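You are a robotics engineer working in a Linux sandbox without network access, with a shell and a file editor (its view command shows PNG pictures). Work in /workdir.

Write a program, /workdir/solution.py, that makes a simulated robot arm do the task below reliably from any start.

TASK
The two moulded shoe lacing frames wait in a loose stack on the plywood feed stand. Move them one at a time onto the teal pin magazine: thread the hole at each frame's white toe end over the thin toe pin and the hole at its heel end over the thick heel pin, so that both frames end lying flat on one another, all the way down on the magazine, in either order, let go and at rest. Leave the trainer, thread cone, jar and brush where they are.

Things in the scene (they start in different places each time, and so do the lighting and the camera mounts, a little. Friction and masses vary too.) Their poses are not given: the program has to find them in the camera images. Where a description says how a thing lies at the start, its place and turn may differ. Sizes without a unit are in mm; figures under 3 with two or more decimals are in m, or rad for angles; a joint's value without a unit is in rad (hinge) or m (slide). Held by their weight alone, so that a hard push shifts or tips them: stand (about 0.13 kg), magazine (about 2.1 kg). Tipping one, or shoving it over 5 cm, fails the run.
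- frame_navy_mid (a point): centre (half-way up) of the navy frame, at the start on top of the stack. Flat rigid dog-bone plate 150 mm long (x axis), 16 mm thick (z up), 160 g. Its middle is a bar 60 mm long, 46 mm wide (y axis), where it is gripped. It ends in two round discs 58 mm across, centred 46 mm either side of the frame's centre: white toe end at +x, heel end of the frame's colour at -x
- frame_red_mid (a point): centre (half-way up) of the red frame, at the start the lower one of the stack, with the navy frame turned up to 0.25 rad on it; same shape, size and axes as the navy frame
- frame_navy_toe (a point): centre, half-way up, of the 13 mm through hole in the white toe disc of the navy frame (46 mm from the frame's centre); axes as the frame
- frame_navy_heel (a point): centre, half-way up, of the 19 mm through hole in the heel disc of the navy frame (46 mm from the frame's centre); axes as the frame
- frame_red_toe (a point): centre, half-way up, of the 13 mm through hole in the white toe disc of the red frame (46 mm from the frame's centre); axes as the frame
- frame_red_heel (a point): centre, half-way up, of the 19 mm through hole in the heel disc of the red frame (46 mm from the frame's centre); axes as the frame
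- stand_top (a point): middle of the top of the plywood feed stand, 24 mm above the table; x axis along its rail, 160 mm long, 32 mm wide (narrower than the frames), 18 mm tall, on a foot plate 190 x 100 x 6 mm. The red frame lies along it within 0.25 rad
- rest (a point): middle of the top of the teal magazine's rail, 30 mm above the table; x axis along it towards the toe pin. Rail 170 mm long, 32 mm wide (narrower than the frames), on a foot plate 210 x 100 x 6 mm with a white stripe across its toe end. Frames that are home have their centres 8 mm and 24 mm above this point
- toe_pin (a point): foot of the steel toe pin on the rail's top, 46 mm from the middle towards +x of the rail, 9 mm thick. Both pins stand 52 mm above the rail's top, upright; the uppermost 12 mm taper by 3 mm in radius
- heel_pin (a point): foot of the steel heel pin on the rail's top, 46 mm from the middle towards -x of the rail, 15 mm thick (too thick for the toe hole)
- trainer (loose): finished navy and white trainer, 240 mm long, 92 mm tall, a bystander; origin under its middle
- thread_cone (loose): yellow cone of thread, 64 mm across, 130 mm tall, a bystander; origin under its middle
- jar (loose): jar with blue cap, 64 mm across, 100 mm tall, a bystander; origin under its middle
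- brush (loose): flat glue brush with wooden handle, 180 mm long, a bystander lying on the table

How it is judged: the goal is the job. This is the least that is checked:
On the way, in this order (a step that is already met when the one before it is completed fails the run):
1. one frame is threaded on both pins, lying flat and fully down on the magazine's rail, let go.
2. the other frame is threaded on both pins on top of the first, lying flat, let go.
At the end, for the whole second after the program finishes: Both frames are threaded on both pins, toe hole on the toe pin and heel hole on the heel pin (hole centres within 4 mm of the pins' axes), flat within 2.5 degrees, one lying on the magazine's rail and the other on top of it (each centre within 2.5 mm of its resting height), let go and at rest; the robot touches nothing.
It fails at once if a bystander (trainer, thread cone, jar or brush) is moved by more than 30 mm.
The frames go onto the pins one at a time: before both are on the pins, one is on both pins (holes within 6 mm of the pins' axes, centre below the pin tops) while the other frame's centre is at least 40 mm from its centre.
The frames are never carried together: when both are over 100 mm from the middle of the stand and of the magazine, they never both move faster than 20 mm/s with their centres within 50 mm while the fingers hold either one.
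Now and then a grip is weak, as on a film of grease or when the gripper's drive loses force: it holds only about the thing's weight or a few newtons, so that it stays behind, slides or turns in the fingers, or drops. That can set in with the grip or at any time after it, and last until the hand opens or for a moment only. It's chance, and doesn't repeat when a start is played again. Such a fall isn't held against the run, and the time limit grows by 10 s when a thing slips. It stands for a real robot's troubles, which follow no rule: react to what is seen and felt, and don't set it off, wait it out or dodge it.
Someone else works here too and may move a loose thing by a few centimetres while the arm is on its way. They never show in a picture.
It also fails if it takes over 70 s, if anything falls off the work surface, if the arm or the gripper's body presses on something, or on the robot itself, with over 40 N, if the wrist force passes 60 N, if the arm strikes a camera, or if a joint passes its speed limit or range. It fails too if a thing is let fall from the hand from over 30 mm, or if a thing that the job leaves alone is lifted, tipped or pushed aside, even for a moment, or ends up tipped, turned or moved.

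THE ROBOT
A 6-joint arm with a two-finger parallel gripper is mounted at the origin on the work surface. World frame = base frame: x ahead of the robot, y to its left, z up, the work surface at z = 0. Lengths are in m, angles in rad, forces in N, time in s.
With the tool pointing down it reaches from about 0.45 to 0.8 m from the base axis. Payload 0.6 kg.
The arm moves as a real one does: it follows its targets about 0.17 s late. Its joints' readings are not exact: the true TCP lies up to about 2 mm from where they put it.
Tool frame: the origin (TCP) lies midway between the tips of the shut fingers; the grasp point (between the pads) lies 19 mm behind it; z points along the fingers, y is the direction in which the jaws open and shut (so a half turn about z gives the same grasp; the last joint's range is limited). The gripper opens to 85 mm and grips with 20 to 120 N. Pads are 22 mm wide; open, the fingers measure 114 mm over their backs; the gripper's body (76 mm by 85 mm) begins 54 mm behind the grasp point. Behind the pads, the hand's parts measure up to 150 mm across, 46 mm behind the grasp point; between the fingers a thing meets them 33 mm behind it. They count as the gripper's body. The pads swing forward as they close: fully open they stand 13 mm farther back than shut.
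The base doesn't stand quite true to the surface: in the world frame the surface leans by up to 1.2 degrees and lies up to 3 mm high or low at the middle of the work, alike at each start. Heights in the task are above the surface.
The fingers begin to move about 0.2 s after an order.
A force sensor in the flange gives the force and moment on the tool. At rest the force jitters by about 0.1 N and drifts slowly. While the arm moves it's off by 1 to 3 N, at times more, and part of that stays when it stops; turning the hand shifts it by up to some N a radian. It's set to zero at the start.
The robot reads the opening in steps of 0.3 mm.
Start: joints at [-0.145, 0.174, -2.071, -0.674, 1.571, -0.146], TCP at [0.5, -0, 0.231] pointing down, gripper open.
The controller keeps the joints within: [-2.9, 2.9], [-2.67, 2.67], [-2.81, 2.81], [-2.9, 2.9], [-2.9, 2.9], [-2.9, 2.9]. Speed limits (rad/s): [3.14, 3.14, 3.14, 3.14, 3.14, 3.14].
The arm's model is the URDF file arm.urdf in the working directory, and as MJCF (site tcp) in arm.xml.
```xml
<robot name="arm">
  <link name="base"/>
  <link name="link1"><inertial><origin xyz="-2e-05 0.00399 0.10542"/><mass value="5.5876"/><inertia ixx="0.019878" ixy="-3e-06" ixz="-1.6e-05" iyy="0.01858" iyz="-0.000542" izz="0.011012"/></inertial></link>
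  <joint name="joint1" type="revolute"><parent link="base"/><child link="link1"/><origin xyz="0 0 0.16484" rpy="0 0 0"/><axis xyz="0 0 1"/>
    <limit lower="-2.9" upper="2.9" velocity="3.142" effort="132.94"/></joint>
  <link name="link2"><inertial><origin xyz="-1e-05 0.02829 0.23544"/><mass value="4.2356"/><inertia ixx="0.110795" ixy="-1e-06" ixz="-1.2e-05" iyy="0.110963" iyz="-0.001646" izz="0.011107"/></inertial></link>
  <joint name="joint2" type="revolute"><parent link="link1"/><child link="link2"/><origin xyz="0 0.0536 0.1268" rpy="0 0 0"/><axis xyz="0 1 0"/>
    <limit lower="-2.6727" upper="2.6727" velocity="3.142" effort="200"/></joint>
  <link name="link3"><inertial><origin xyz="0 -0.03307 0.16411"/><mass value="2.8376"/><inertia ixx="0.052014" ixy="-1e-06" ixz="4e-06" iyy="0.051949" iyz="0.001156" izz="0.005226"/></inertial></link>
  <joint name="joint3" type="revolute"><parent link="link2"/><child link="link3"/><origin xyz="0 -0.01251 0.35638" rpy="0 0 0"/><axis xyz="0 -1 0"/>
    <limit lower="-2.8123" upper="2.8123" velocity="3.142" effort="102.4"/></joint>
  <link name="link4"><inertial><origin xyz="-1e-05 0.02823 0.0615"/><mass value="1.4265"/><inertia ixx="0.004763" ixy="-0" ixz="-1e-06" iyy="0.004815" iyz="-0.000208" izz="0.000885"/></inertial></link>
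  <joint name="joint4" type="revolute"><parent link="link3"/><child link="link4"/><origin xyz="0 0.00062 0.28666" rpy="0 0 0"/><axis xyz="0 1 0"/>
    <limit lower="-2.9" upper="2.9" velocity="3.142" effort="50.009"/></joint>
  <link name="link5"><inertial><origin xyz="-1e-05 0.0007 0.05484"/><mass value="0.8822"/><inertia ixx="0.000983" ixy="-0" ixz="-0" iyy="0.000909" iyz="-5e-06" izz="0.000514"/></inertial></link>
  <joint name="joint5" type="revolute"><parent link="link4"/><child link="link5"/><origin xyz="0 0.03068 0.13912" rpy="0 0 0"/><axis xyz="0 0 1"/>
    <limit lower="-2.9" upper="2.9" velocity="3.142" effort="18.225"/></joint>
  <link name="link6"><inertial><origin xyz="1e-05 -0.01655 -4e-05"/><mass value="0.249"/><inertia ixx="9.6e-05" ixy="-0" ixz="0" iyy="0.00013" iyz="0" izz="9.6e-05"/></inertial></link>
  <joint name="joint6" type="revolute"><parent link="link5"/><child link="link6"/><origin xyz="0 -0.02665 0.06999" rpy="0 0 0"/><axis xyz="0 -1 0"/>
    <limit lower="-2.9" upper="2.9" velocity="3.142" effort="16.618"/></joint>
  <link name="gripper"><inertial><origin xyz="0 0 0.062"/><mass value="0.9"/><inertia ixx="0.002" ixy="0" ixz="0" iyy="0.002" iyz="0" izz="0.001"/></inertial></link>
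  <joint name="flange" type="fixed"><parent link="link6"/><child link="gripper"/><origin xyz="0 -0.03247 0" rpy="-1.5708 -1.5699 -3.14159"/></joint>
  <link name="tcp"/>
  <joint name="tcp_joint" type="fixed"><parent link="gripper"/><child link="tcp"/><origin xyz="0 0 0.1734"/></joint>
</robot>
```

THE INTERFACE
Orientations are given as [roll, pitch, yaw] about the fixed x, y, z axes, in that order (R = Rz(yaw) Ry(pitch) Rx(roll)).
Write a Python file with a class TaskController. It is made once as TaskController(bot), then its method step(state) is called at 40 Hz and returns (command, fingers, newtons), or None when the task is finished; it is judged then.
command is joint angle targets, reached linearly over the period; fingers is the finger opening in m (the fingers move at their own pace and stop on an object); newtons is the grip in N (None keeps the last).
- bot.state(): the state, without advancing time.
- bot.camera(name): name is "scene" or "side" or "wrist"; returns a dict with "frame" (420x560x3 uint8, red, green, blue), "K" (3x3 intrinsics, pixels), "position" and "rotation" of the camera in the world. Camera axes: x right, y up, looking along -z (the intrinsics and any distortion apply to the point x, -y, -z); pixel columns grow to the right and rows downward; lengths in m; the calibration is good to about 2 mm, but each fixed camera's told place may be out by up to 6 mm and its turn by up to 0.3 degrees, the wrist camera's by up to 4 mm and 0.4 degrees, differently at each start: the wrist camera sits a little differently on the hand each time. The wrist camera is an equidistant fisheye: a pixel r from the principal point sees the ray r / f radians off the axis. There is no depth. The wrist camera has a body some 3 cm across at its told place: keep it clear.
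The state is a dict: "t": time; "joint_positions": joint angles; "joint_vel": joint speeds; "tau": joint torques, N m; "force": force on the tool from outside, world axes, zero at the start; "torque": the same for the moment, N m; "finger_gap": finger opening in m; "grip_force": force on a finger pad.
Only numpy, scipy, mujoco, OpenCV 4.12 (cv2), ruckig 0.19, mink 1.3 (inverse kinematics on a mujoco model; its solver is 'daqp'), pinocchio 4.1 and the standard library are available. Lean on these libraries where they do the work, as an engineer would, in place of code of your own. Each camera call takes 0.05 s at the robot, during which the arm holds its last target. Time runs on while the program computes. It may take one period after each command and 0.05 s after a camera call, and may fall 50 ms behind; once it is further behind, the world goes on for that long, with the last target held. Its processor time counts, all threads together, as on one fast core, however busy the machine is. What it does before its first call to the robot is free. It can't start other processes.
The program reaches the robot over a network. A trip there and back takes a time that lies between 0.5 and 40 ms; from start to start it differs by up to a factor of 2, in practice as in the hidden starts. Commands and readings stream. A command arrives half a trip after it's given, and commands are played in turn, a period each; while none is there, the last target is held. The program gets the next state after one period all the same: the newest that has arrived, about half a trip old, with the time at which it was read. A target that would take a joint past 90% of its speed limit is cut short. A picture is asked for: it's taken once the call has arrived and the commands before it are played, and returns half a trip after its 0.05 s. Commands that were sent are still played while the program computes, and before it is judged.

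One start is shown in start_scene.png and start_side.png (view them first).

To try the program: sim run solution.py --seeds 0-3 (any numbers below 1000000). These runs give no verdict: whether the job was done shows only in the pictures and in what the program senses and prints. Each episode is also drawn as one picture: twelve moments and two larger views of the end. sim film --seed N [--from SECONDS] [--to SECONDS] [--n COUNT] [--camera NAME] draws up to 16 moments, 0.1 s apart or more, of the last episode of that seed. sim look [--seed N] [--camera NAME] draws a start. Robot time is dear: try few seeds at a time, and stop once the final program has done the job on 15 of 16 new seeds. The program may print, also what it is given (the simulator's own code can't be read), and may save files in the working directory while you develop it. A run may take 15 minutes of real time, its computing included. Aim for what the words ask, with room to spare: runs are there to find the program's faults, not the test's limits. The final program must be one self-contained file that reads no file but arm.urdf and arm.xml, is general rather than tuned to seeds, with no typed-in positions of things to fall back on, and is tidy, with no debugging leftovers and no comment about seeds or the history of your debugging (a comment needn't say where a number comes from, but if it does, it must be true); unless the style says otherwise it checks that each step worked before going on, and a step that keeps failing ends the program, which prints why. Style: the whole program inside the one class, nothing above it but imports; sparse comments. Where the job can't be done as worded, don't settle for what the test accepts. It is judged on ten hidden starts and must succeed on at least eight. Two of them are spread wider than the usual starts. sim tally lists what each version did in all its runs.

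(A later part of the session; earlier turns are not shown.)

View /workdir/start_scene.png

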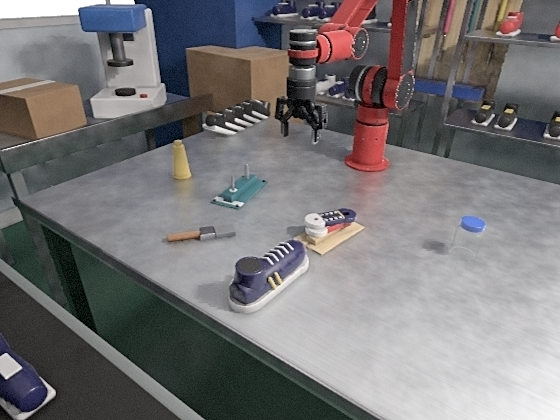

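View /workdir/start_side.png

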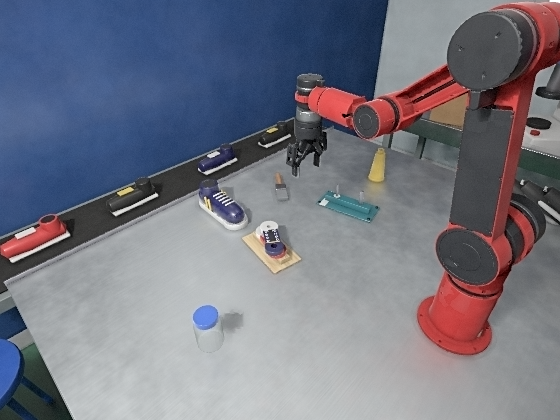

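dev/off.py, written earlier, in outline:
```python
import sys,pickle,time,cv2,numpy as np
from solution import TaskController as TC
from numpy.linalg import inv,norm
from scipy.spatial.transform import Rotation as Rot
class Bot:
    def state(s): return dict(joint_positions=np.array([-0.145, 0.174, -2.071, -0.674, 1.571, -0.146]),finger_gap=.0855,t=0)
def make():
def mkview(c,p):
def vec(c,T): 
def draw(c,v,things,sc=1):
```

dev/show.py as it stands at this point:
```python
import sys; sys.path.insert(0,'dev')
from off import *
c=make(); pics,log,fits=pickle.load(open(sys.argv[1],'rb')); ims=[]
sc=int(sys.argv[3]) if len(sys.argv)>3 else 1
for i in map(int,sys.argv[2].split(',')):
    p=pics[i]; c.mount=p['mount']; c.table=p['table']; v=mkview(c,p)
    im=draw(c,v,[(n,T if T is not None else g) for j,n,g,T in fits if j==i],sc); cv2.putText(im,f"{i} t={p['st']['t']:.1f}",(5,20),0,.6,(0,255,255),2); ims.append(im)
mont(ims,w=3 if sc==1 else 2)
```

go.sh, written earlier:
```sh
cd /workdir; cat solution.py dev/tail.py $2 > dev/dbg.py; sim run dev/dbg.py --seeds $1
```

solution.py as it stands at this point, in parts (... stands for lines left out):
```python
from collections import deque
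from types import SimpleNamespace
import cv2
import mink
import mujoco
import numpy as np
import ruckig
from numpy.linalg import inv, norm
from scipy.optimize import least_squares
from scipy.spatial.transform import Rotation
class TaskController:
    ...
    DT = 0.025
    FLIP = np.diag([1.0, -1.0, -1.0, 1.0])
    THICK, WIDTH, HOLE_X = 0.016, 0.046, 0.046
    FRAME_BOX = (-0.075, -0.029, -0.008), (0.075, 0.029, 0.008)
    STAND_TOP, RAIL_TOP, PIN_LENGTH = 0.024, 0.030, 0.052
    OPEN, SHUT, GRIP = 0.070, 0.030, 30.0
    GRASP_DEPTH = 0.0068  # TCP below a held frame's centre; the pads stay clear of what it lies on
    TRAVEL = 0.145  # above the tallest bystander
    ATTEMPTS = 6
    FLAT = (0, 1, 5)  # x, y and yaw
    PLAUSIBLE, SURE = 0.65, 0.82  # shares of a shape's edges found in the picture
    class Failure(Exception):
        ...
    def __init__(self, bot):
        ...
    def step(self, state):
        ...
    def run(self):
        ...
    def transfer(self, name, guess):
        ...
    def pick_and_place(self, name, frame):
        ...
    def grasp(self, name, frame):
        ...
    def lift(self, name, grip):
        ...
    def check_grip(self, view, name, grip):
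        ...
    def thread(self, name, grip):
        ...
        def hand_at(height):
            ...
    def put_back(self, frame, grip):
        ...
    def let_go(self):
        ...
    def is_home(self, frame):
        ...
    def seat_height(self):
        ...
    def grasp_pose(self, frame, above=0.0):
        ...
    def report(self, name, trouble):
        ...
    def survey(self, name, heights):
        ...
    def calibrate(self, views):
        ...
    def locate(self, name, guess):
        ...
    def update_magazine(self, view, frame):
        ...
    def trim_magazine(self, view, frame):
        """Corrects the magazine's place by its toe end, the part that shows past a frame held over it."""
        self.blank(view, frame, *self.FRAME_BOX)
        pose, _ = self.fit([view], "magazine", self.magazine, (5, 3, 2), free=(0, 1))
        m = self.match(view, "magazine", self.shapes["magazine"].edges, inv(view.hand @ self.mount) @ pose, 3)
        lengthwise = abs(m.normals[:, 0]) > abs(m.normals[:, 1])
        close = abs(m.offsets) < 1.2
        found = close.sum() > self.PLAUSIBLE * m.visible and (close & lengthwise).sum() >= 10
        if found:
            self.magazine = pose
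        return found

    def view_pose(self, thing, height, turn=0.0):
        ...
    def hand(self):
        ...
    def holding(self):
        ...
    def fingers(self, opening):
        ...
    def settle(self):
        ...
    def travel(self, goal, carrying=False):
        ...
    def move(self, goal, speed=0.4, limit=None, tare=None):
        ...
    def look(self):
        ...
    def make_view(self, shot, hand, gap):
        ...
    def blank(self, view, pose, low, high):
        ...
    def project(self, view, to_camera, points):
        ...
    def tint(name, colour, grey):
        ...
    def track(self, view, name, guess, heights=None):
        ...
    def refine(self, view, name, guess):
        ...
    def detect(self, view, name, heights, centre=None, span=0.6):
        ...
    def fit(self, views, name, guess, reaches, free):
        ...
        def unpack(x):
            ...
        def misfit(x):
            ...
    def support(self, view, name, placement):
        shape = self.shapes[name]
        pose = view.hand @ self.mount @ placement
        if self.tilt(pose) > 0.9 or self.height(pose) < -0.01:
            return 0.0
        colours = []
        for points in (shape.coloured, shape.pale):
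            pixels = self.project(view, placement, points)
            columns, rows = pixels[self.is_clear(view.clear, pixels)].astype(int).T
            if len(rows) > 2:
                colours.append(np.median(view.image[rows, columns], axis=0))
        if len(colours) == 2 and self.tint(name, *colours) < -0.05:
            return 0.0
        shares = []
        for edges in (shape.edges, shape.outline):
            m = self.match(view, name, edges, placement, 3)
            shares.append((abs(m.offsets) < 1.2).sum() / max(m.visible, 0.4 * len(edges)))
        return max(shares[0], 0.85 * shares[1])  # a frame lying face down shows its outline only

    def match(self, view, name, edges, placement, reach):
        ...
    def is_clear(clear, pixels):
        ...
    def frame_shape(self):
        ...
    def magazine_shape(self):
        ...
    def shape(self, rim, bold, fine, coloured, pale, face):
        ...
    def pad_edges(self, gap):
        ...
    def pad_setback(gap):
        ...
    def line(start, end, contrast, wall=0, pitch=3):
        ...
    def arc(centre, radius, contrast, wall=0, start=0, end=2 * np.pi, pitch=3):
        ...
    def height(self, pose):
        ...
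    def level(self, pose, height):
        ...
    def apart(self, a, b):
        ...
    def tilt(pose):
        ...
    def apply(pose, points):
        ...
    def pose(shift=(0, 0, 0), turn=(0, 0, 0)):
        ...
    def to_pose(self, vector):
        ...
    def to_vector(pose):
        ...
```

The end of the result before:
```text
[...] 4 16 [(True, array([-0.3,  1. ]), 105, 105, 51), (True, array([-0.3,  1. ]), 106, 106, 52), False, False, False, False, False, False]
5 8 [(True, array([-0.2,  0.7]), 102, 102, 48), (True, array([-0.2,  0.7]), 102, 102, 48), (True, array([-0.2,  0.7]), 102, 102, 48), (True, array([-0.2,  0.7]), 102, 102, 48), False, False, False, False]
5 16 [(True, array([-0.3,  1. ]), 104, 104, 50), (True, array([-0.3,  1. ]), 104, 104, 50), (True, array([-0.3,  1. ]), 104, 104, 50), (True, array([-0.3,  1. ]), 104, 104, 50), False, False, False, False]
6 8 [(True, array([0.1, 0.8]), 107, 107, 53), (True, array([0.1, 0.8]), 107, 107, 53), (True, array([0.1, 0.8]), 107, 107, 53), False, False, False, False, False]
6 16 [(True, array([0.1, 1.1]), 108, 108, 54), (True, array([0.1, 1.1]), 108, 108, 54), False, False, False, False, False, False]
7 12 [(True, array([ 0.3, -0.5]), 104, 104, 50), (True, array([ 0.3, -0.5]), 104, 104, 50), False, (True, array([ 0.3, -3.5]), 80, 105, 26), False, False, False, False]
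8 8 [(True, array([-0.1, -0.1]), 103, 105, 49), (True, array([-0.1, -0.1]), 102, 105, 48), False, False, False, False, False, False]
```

```bash
cd /workdir; sed -i 's/        if found:\n            self.magazine = pose/XX/' solution.py; python - <<'E'
s=open('solution.py').read()
a='''        found = close.sum() > self.PLAUSIBLE * m.visible and (close & lengthwise).sum() >= 10
        if found:
            self.magazine = pose
        return found
'''
b='''        if close.sum() < self.PLAUSIBLE * m.visible or sum(close & lengthwise) < 20 or self.apart(pose, self.magazine) > 0.003:
            return False
        self.magazine = pose
        return True
'''
assert a in s
open('solution.py','w').write(s.replace(a,b))
E
cat > dev/t3.py <<'E'
import sys; sys.path.insert(0,'dev')
from off import *
c=make(); c.shapes['magazine'].free=c.FLAT
pics,log,fits=pickle.load(open(f'data/r_7.pkl','rb')); p=pics[19]; c.mount=p['mount']; c.table=p['table']; c.placed=1
v=mkview(c,p); c.blank(v,v.hand@c.pose((0,0,.0065)),*c.FRAME_BOX); T=p['magazine']
for T in (T,c.refine(v,'magazine',T)[0]):
    m=c.match(v,'magazine',c.shapes['magazine'].edges,inv(v.hand@c.mount)@T,3); print(vec(c,T),m.visible,len(c.shapes['magazine'].edges),(abs(m.offsets)<1.2).sum(),c.support(v,'magazine',inv(v.hand@c.mount)@T))
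    print(m.offsets)
im=draw(c,v,[],3)
for q in m.pixels: cv2.circle(im,tuple(((q+.5)*3).astype(int).tolist()),2,(0,0,255),-1)
cv2.imwrite('m1.png',im[200:1000,200:900])
E
python dev/t3.py
```

View /workdir/m1.png

```text
[500.1  120.47  24.7   -1.3   -0.94 -19.45] 83 288 79 0.0
[-0.66 -0.86 -0.81 -0.51 -0.61 -0.79 -0.63 -0.6  -0.7  -0.48 -0.59 -0.9  -0.5  -0.58 -0.6  -0.51 -0.56 -0.64 -0.52 -0.44 -0.64 -0.54 -0.56 -0.56 -0.45 -0.28 -0.56 -0.44
 -0.59 -0.43 -0.21 -0.27  0.41  0.21  0.07  0.12  0.33  0.41  0.23 -0.39 -0.33 -0.16 -0.32 -0.38 -0.24 -0.16 -0.38 -0.35 -0.14 -0.32 -0.38 -0.15 -0.26 -0.38 -0.16 -0.22
 -0.38 -0.14 -0.06 -0.3  -0.09 -0.91 -0.9  -0.97 -1.06 -1.07 -1.25 -0.07 -0.02  0.08 -0.02 -0.09  0.17 -0.61 -1.22 -1.29 -1.21 -1.16 -0.28 -0.12 -0.06 -0.05  0.01]
[500.1  120.47  24.7   -1.3   -0.94 -19.45] 83 288 79 0.0
[-0.66 -0.86 -0.81 -0.51 -0.61 -0.79 -0.63 -0.6  -0.7  -0.48 -0.59 -0.9  -0.5  -0.58 -0.6  -0.51 -0.56 -0.64 -0.52 -0.44 -0.64 -0.54 -0.56 -0.56 -0.45 -0.28 -0.56 -0.44
 -0.59 -0.43 -0.21 -0.27  0.41  0.21  0.07  0.12  0.33  0.41  0.23 -0.39 -0.33 -0.16 -0.32 -0.38 -0.24 -0.16 -0.38 -0.35 -0.14 -0.32 -0.38 -0.15 -0.26 -0.38 -0.16 -0.22
 -0.38 -0.14 -0.06 -0.3  -0.09 -0.91 -0.9  -0.97 -1.06 -1.07 -1.25 -0.07 -0.02  0.08 -0.02 -0.09  0.17 -0.61 -1.22 -1.29 -1.21 -1.16 -0.28 -0.12 -0.06 -0.05  0.01]
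```

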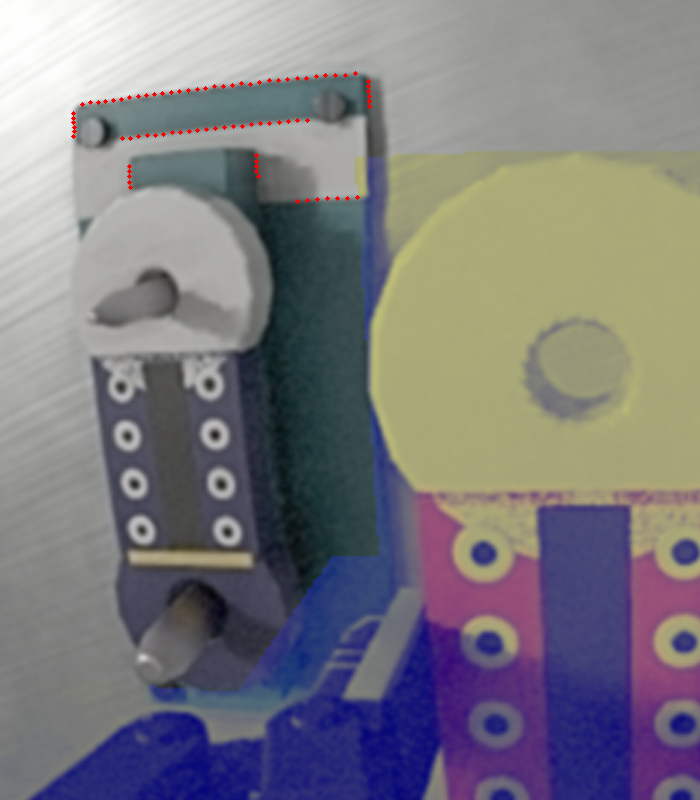

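```bash
cd /workdir; python - <<'E'
s=open('solution.py').read()
a='if len(colours) == 2 and self.tint'
assert a in s
open('solution.py','w').write(s.replace(a,'if name != "magazine" and len(colours) == 2 and self.tint'))
E
sh dev/go.sh 5-9 > out.txt; grep -v '#\|mag \|data/' out.txt; echo; grep '#' out.txt | grep 'NONE\| 0\.[0-7][0-9]* [0-9.]*$'
```

```text
seed 5: ran (39.41 s, 1.27 s of it while the program computed)
  peaks (forces smoothed over 0.04 s; joint_speed as a share of its limit): {'wrist_N': 5.15, 'joint_speed': 0.49}
  printed:
       cal [624.4, 165.8, 26.0, -1.0, -1.4, -26.4] [-1.5, 2.5, 0.1, -0.1, -0.1, 0.1]
       trim [624.9, 166.3, 26.0, -1.0, -1.4, -26.4] True
       trim [624.8, 166.4, 26.0, -1.0, -1.4, -26.7] True
    Both frames are home.
seed 6: ran (51.97 s, 1.73 s of it while the program computed)
  peaks (forces smoothed over 0.04 s; joint_speed as a share of its limit): {'wrist_N': 6.74, 'joint_speed': 0.49}
  printed:
       cal [543.6, -224.1, 30.0, -0.6, -1.1, -9.5] [-2.5, -1.4, 3.7, 0.1, 0.1, -0.1]
    14.1 s, navy frame: slipped from the fingers
       trim [544.0, -225.3, 30.0, -0.6, -1.1, -9.4] False
    21.6 s, navy frame: the magazine is not under it
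       trim [543.7, -224.5, 30.0, -0.6, -1.1, -9.4] True
       trim [543.9, -225.5, 30.0, -0.6, -1.1, -9.3] False
    41.8 s, red frame: the magazine is not under it
       trim [543.7, -224.4, 30.0, -0.6, -1.1, -9.3] True
    Both frames are home.
seed 7: ran (39.47 s, 1.65 s of it while the program computed)
  peaks (forces smoothed over 0.04 s; joint_speed as a share of its limit): {'wrist_N': 6.01, 'joint_speed': 0.49}
  printed:
       cal [556.0, 142.1, 25.1, -1.4, -0.0, 18.2] [0.8, -0.3, 1.5, 0.3, -0.1, 0.5]
       trim [556.2, 142.2, 25.1, -1.4, -0.0, 18.3] True
       trim [556.3, 142.2, 25.1, -1.4, -0.0, 18.3] True
    Both frames are home.
seed 8: ran (39.68 s, 1.52 s of it while the program computed)
  peaks (forces smoothed over 0.04 s; joint_speed as a share of its limit): {'wrist_N': 6.82, 'joint_speed': 0.51}; upsets: ['magazine was moved 16 mm at 3.9 s']
  printed:
       cal [462.6, -83.3, 27.6, -0.6, -0.9, -7.1] [0.5, -2.0, 1.3, -0.1, -0.1, -0.3]
       trim [462.9, -83.5, 27.6, -0.6, -0.9, -7.1] True
       trim [462.9, -83.5, 27.6, -0.6, -0.9, -7.0] True
    Both frames are home.
seed 9: ran (38.95 s, 1.31 s of it while the program computed)
  peaks (forces smoothed over 0.04 s; joint_speed as a share of its limit): {'wrist_N': 7.64, 'joint_speed': 0.49}; upsets: ['magazine was moved 22 mm at 3.9 s']
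  printed:
       cal [454.1, 95.5, 24.9, -1.7, -0.3, 24.0] [-2.3, -1.4, 1.8, -0.3, -0.1, 0.0]
       trim [454.4, 95.5, 24.9, -1.8, -0.3, 24.1] True
       trim [454.2, 95.8, 24.9, -1.7, -0.3, 23.9] True
    Both frames are home.
seed 5 drawn, picture: /workdir/pics/film_14_5.png
seed 6 drawn, picture: /workdir/pics/film_14_6.png
seed 7 drawn, picture: /workdir/pics/film_14_7.png
seed 8 drawn, picture: /workdir/pics/film_14_8.png
seed 9 drawn, picture: /workdir/pics/film_14_9.png
5 run

    11.9 #6 grip [-0.1, -0.1, 6.6, 0.6, -0.1, -0.1] slipped from the fingers 0.3 0
```

```bash
cd /workdir; sed -n '/^seed 6: /,/^seed 7: /p' out.txt; f=$(sed -n '/^seed 6: /,/^seed 7: /p' out.txt | grep -o 'data/r_.*pkl' | tail -1); python dev/show.py $f 10,11,12,13 2
```

View /workdir/m1.png

```text
seed 6: ran (51.97 s, 1.73 s of it while the program computed)
  peaks (forces smoothed over 0.04 s; joint_speed as a share of its limit): {'wrist_N': 6.74, 'joint_speed': 0.49}
  printed:
    4.4 #1 magazine [543.7, -226.2, 33.8, -0.4, -0.9, -9.6] hand [26.7, -0.6, -136.7, -0.4, -0.9, -34.6] 1.0 0.02
    6.2 #2 magazine [542.0, -225.0, 33.9, -0.8, -0.9, -9.6] hand [22.4, -0.1, -111.5, -0.8, -0.9, 34.2] 1.0 0.02
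       cal [543.6, -224.1, 30.0, -0.6, -1.1, -9.5] [-2.5, -1.4, 3.7, 0.1, 0.1, -0.1]
    8.2 #3 navy [484.9, 132.0, 41.6, -0.7, -1.1, -34.0] hand [27.6, 1.9, -98.0, -0.6, 0.1, 0.1] 0.94 0.02
    9.4 #4 navy [485.3, 131.7, 42.8, -0.9, -0.9, -33.9] hand [0.4, -0.3, -22.6, -0.3, 0.3, 0.1] 0.93 0.02
    10.6 #5 navy [485.6, 131.8, 42.9, -0.3, -1.1, -34.0] hand [0.2, 0.3, 6.3, 0.6, -0.1, -0.1] 0.91 0.02
    11.9 #6 grip [-0.1, -0.1, 6.6, 0.6, -0.1, -0.1] slipped from the fingers 0.3 0
    14.1 #7 navy [482.5, 129.2, 41.3, -0.8, -0.9, -33.5] hand [23.5, -3.6, -97.5, -0.7, 0.3, 0.5] 0.95 0.07
    14.1 s, navy frame: slipped from the fingers
    15.3 #8 navy [483.0, 128.9, 43.0, -0.9, -1.1, -33.5] hand [0.5, -0.2, -22.2, -0.1, -0.2, 0.0] 0.91 0.02
    16.5 #9 navy [483.2, 129.0, 43.0, -0.4, -1.1, -33.6] hand [0.2, 0.2, 6.2, 0.5, -0.1, -0.1] 0.93 0.02
    17.8 #10 grip [0.1, -0.0, 6.4, 0.6, -0.6, 0.0] None 0.87 32
    20.2 #11 grip [-0.3, 0.1, 5.7, 0.9, 0.1, -0.1] None 0.85 32
    20.2 #11 magazine [544.0, -225.3, 30.0, -0.6, -1.1, -9.4] hand [15.7, -141.6, -115.0, 0.0, -0.0, 0.1] 0.94 0.02
       mag [544.0, -225.3, 30.0, -0.6, -1.1, -9.4] [-15.9, 141.8, 120.7, 0.9, 0.1, -0.2]
    21.6 #12 grip [-0.1, -0.0, 6.1, 0.7, -0.2, -0.1] None 0.92 32
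       trim [544.0, -225.3, 30.0, -0.6, -1.1, -9.4] False
    21.6 s, navy frame: the magazine is not under it
    23.7 #13 grip [-0.3, 0.1, 5.7, 0.8, -0.0, -0.1] None 0.86 32
    23.7 #13 magazine [543.9, -225.2, 30.0, -0.6, -1.1, -9.4] hand [15.0, -139.3, -115.1, 0.0, 0.0, 0.1] 0.97 0.02
       mag [543.9, -225.2, 30.0, -0.6, -1.1, -9.4] [-15.1, 139.5, 120.8, 0.8, -0.0, -0.2]
    25.1 #14 grip [-0.2, 0.0, 5.9, 0.7, -0.2, -0.2] None 0.91 32
       trim [543.7, -224.5, 30.0, -0.6, -1.1, -9.4] True
    31.2 #15 navy [544.7, -224.6, 38.4, -0.7, -0.9, -9.3] hand [24.7, 0.2, -106.3, -0.1, 0.2, 0.0] 0.89 0.02
    31.4 #16 magazine [543.6, -224.0, 30.0, -0.6, -1.1, -9.5] hand [23.3, 0.7, -114.8, -0.0, -0.0, -0.1] 1.0 0.01
       mag [543.6, -224.0, 30.0, -0.6, -1.1, -9.5] [1.3, -0.5, 8.3, -0.1, 0.2, 0.1]
    33.4 #17 red [478.7, 131.3, 25.3, -0.8, -0.7, -21.0] hand [19.3, -3.6, -114.2, -0.5, 0.5, 12.9] 0.97 0.61
    35.4 #18 red [479.0, 131.2, 26.4, -1.0, -0.6, -21.0] hand [-0.0, -0.3, -22.6, -0.3, 0.2, 0.1] 0.93 0.02
    36.6 #19 red [479.4, 131.2, 26.7, -0.7, -0.5, -21.1] hand [0.3, 0.2, 6.6, 0.3, 0.1, -0.1] 0.9 0.02
    37.9 #20 grip [0.4, -0.1, 4.5, -0.1, 0.0, 0.3] None 0.93 38
    40.4 #21 grip [0.0, 0.1, 3.8, 0.8, -0.6, 0.0] None 0.82 38
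    40.4 #21 magazine [543.9, -225.5, 30.0, -0.6, -1.1, -9.3] hand [15.6, -141.9, -115.0, 0.0, -0.0, 0.1] 0.99 0.01
       mag [543.9, -225.5, 30.0, -0.6, -1.1, -9.3] [-15.2, 142.1, 118.8, 0.8, -0.6, -0.1]
    41.8 #22 grip [0.5, 0.1, 4.5, -0.1, -0.1, -0.1] None 0.86 38
       trim [543.9, -225.5, 30.0, -0.6, -1.1, -9.3] False
    41.8 s, red frame: the magazine is not under it
    43.8 #23 grip [0.2, 0.2, 4.1, 0.1, 0.1, -0.0] None 0.87 38
    43.8 #23 magazine [543.9, -225.5, 30.0, -0.6, -1.1, -9.3] hand [15.0, -139.3, -115.1, 0.0, 0.0, 0.0] 0.97 0.01
       mag [543.9, -225.5, 30.0, -0.6, -1.1, -9.3] [-14.7, 139.5, 119.2, 0.0, 0.1, -0.1]
    45.3 #24 grip [0.5, 0.0, 4.5, 0.1, -0.7, -0.1] None 0.85 38
       trim [543.7, -224.4, 30.0, -0.6, -1.1, -9.3] True
    50.4 #25 red [544.1, -224.2, 54.1, -1.4, -1.1, -9.0] hand [24.4, 0.4, -90.5, -0.8, -0.0, 0.4] 0.94 0.02
    50.6 #26 magazine [543.6, -224.0, 30.0, -0.6, -1.1, -9.5] hand [23.4, 0.8, -114.9, -0.0, -0.0, -0.2] 1.0 0.01
       mag [543.6, -224.0, 30.0, -0.6, -1.1, -9.5] [1.0, -0.3, 24.1, -0.8, 0.0, 0.5]
    Both frames are home.
    data/r_12.pkl
seed 7: ran (39.47 s, 1.65 s of it while the program computed)
```

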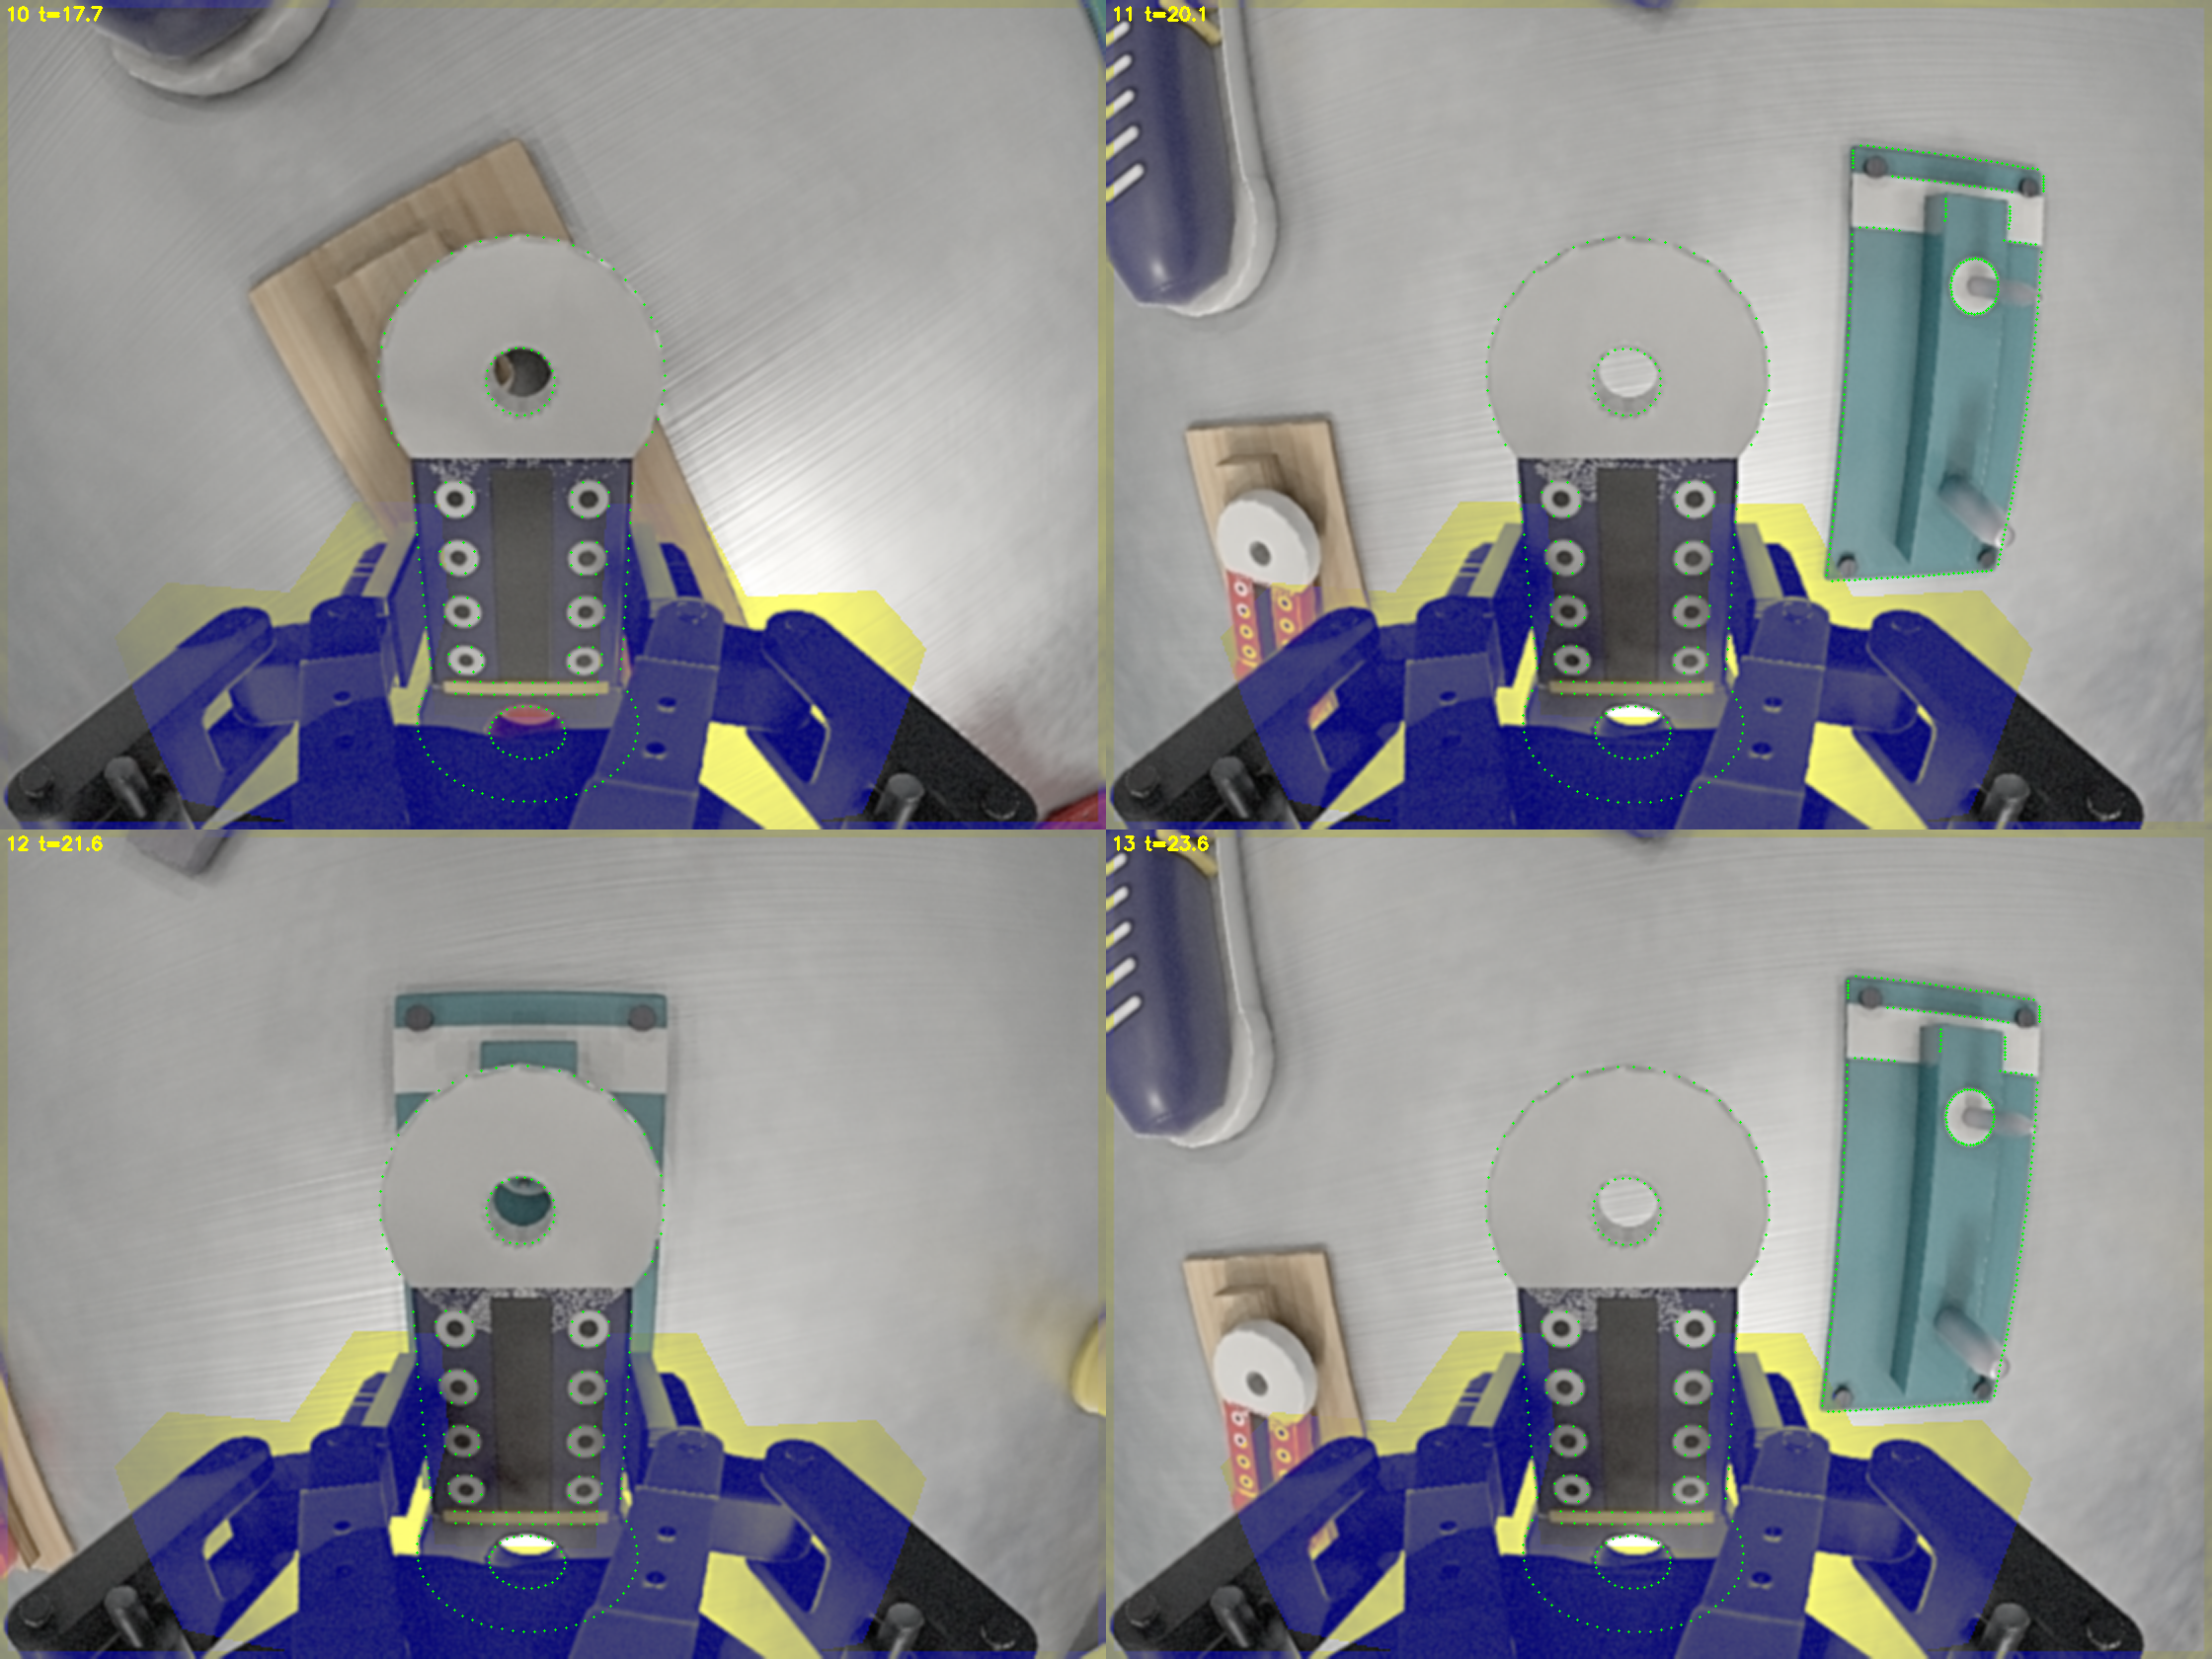

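```bash
cd /workdir; cat > dev/t3.py <<'E'
import sys; sys.path.insert(0,'dev')
from off import *
c=make(); c.shapes['magazine'].free=c.FLAT
pics,log,fits=pickle.load(open(f'data/r_12.pkl','rb')); p=pics[12]; c.mount=p['mount']; c.table=p['table']; c.placed=0
v=mkview(c,p); c.blank(v,v.hand@c.pose((0,0,.0065)),*c.FRAME_BOX); T0=p['magazine']
for T in (T0,*[c.fit([v],'magazine',T0,r,(0,1))[0] for r in ((5,),(5,3),(5,3,2))]):
    m=c.match(v,'magazine',c.shapes['magazine'].edges,inv(v.hand@c.mount)@T,3); print(vec(c,T),m.visible,(abs(m.offsets)<1.2).sum())
print(m.offsets)
m=c.match(v,'magazine',c.shapes['magazine'].outline,inv(v.hand@c.mount)@T0,5); print(np.c_[m.points*1e3,m.offsets,m.weights][abs(m.normals[:,0])>.7])
E
python dev/t3.py
```

```text
[ 543.96 -225.31   30.04   -0.6    -1.09   -9.37] 79 67
[ 543.71 -224.16   30.02   -0.6    -1.09   -9.37] 72 72
[ 543.65 -224.52   30.02   -0.6    -1.09   -9.37] 72 72
[ 543.65 -224.51   30.02   -0.6    -1.09   -9.37] 72 72
[-0.08 -0.08 -0.33 -0.43 -0.38 -0.2  -0.04 -0.08 -0.11 -0.2  -0.32 -0.36 -0.32 -0.34 -0.35 -0.37 -0.33 -0.32 -0.29 -0.2  -0.16 -0.1  -0.03  0.    0.06  0.13  0.09 -0.27
 -0.14 -0.    0.01 -0.34 -0.02  0.1   0.32  0.37  0.35  0.33  0.27  0.21  0.24  0.21  0.19  0.27  0.22  0.29  0.35  0.34  0.35  0.35  0.25  0.11  0.17  0.14 -0.15 -0.2
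 -0.29 -0.42 -0.45 -0.51 -0.52 -0.5  -0.49 -0.47 -0.47 -0.47 -0.18 -0.19 -0.17 -0.1  -0.11 -0.09]
[[ 10.17 -50.   -24.    -1.46   1.  ]
 [ 28.28 -50.   -24.    -0.9    0.37]
 [ 31.29 -50.   -24.    -0.88   0.51]
 [ 46.38 -50.   -24.    -1.52   1.  ]
 [ 49.4  -50.   -24.    -1.52   1.  ]]
```

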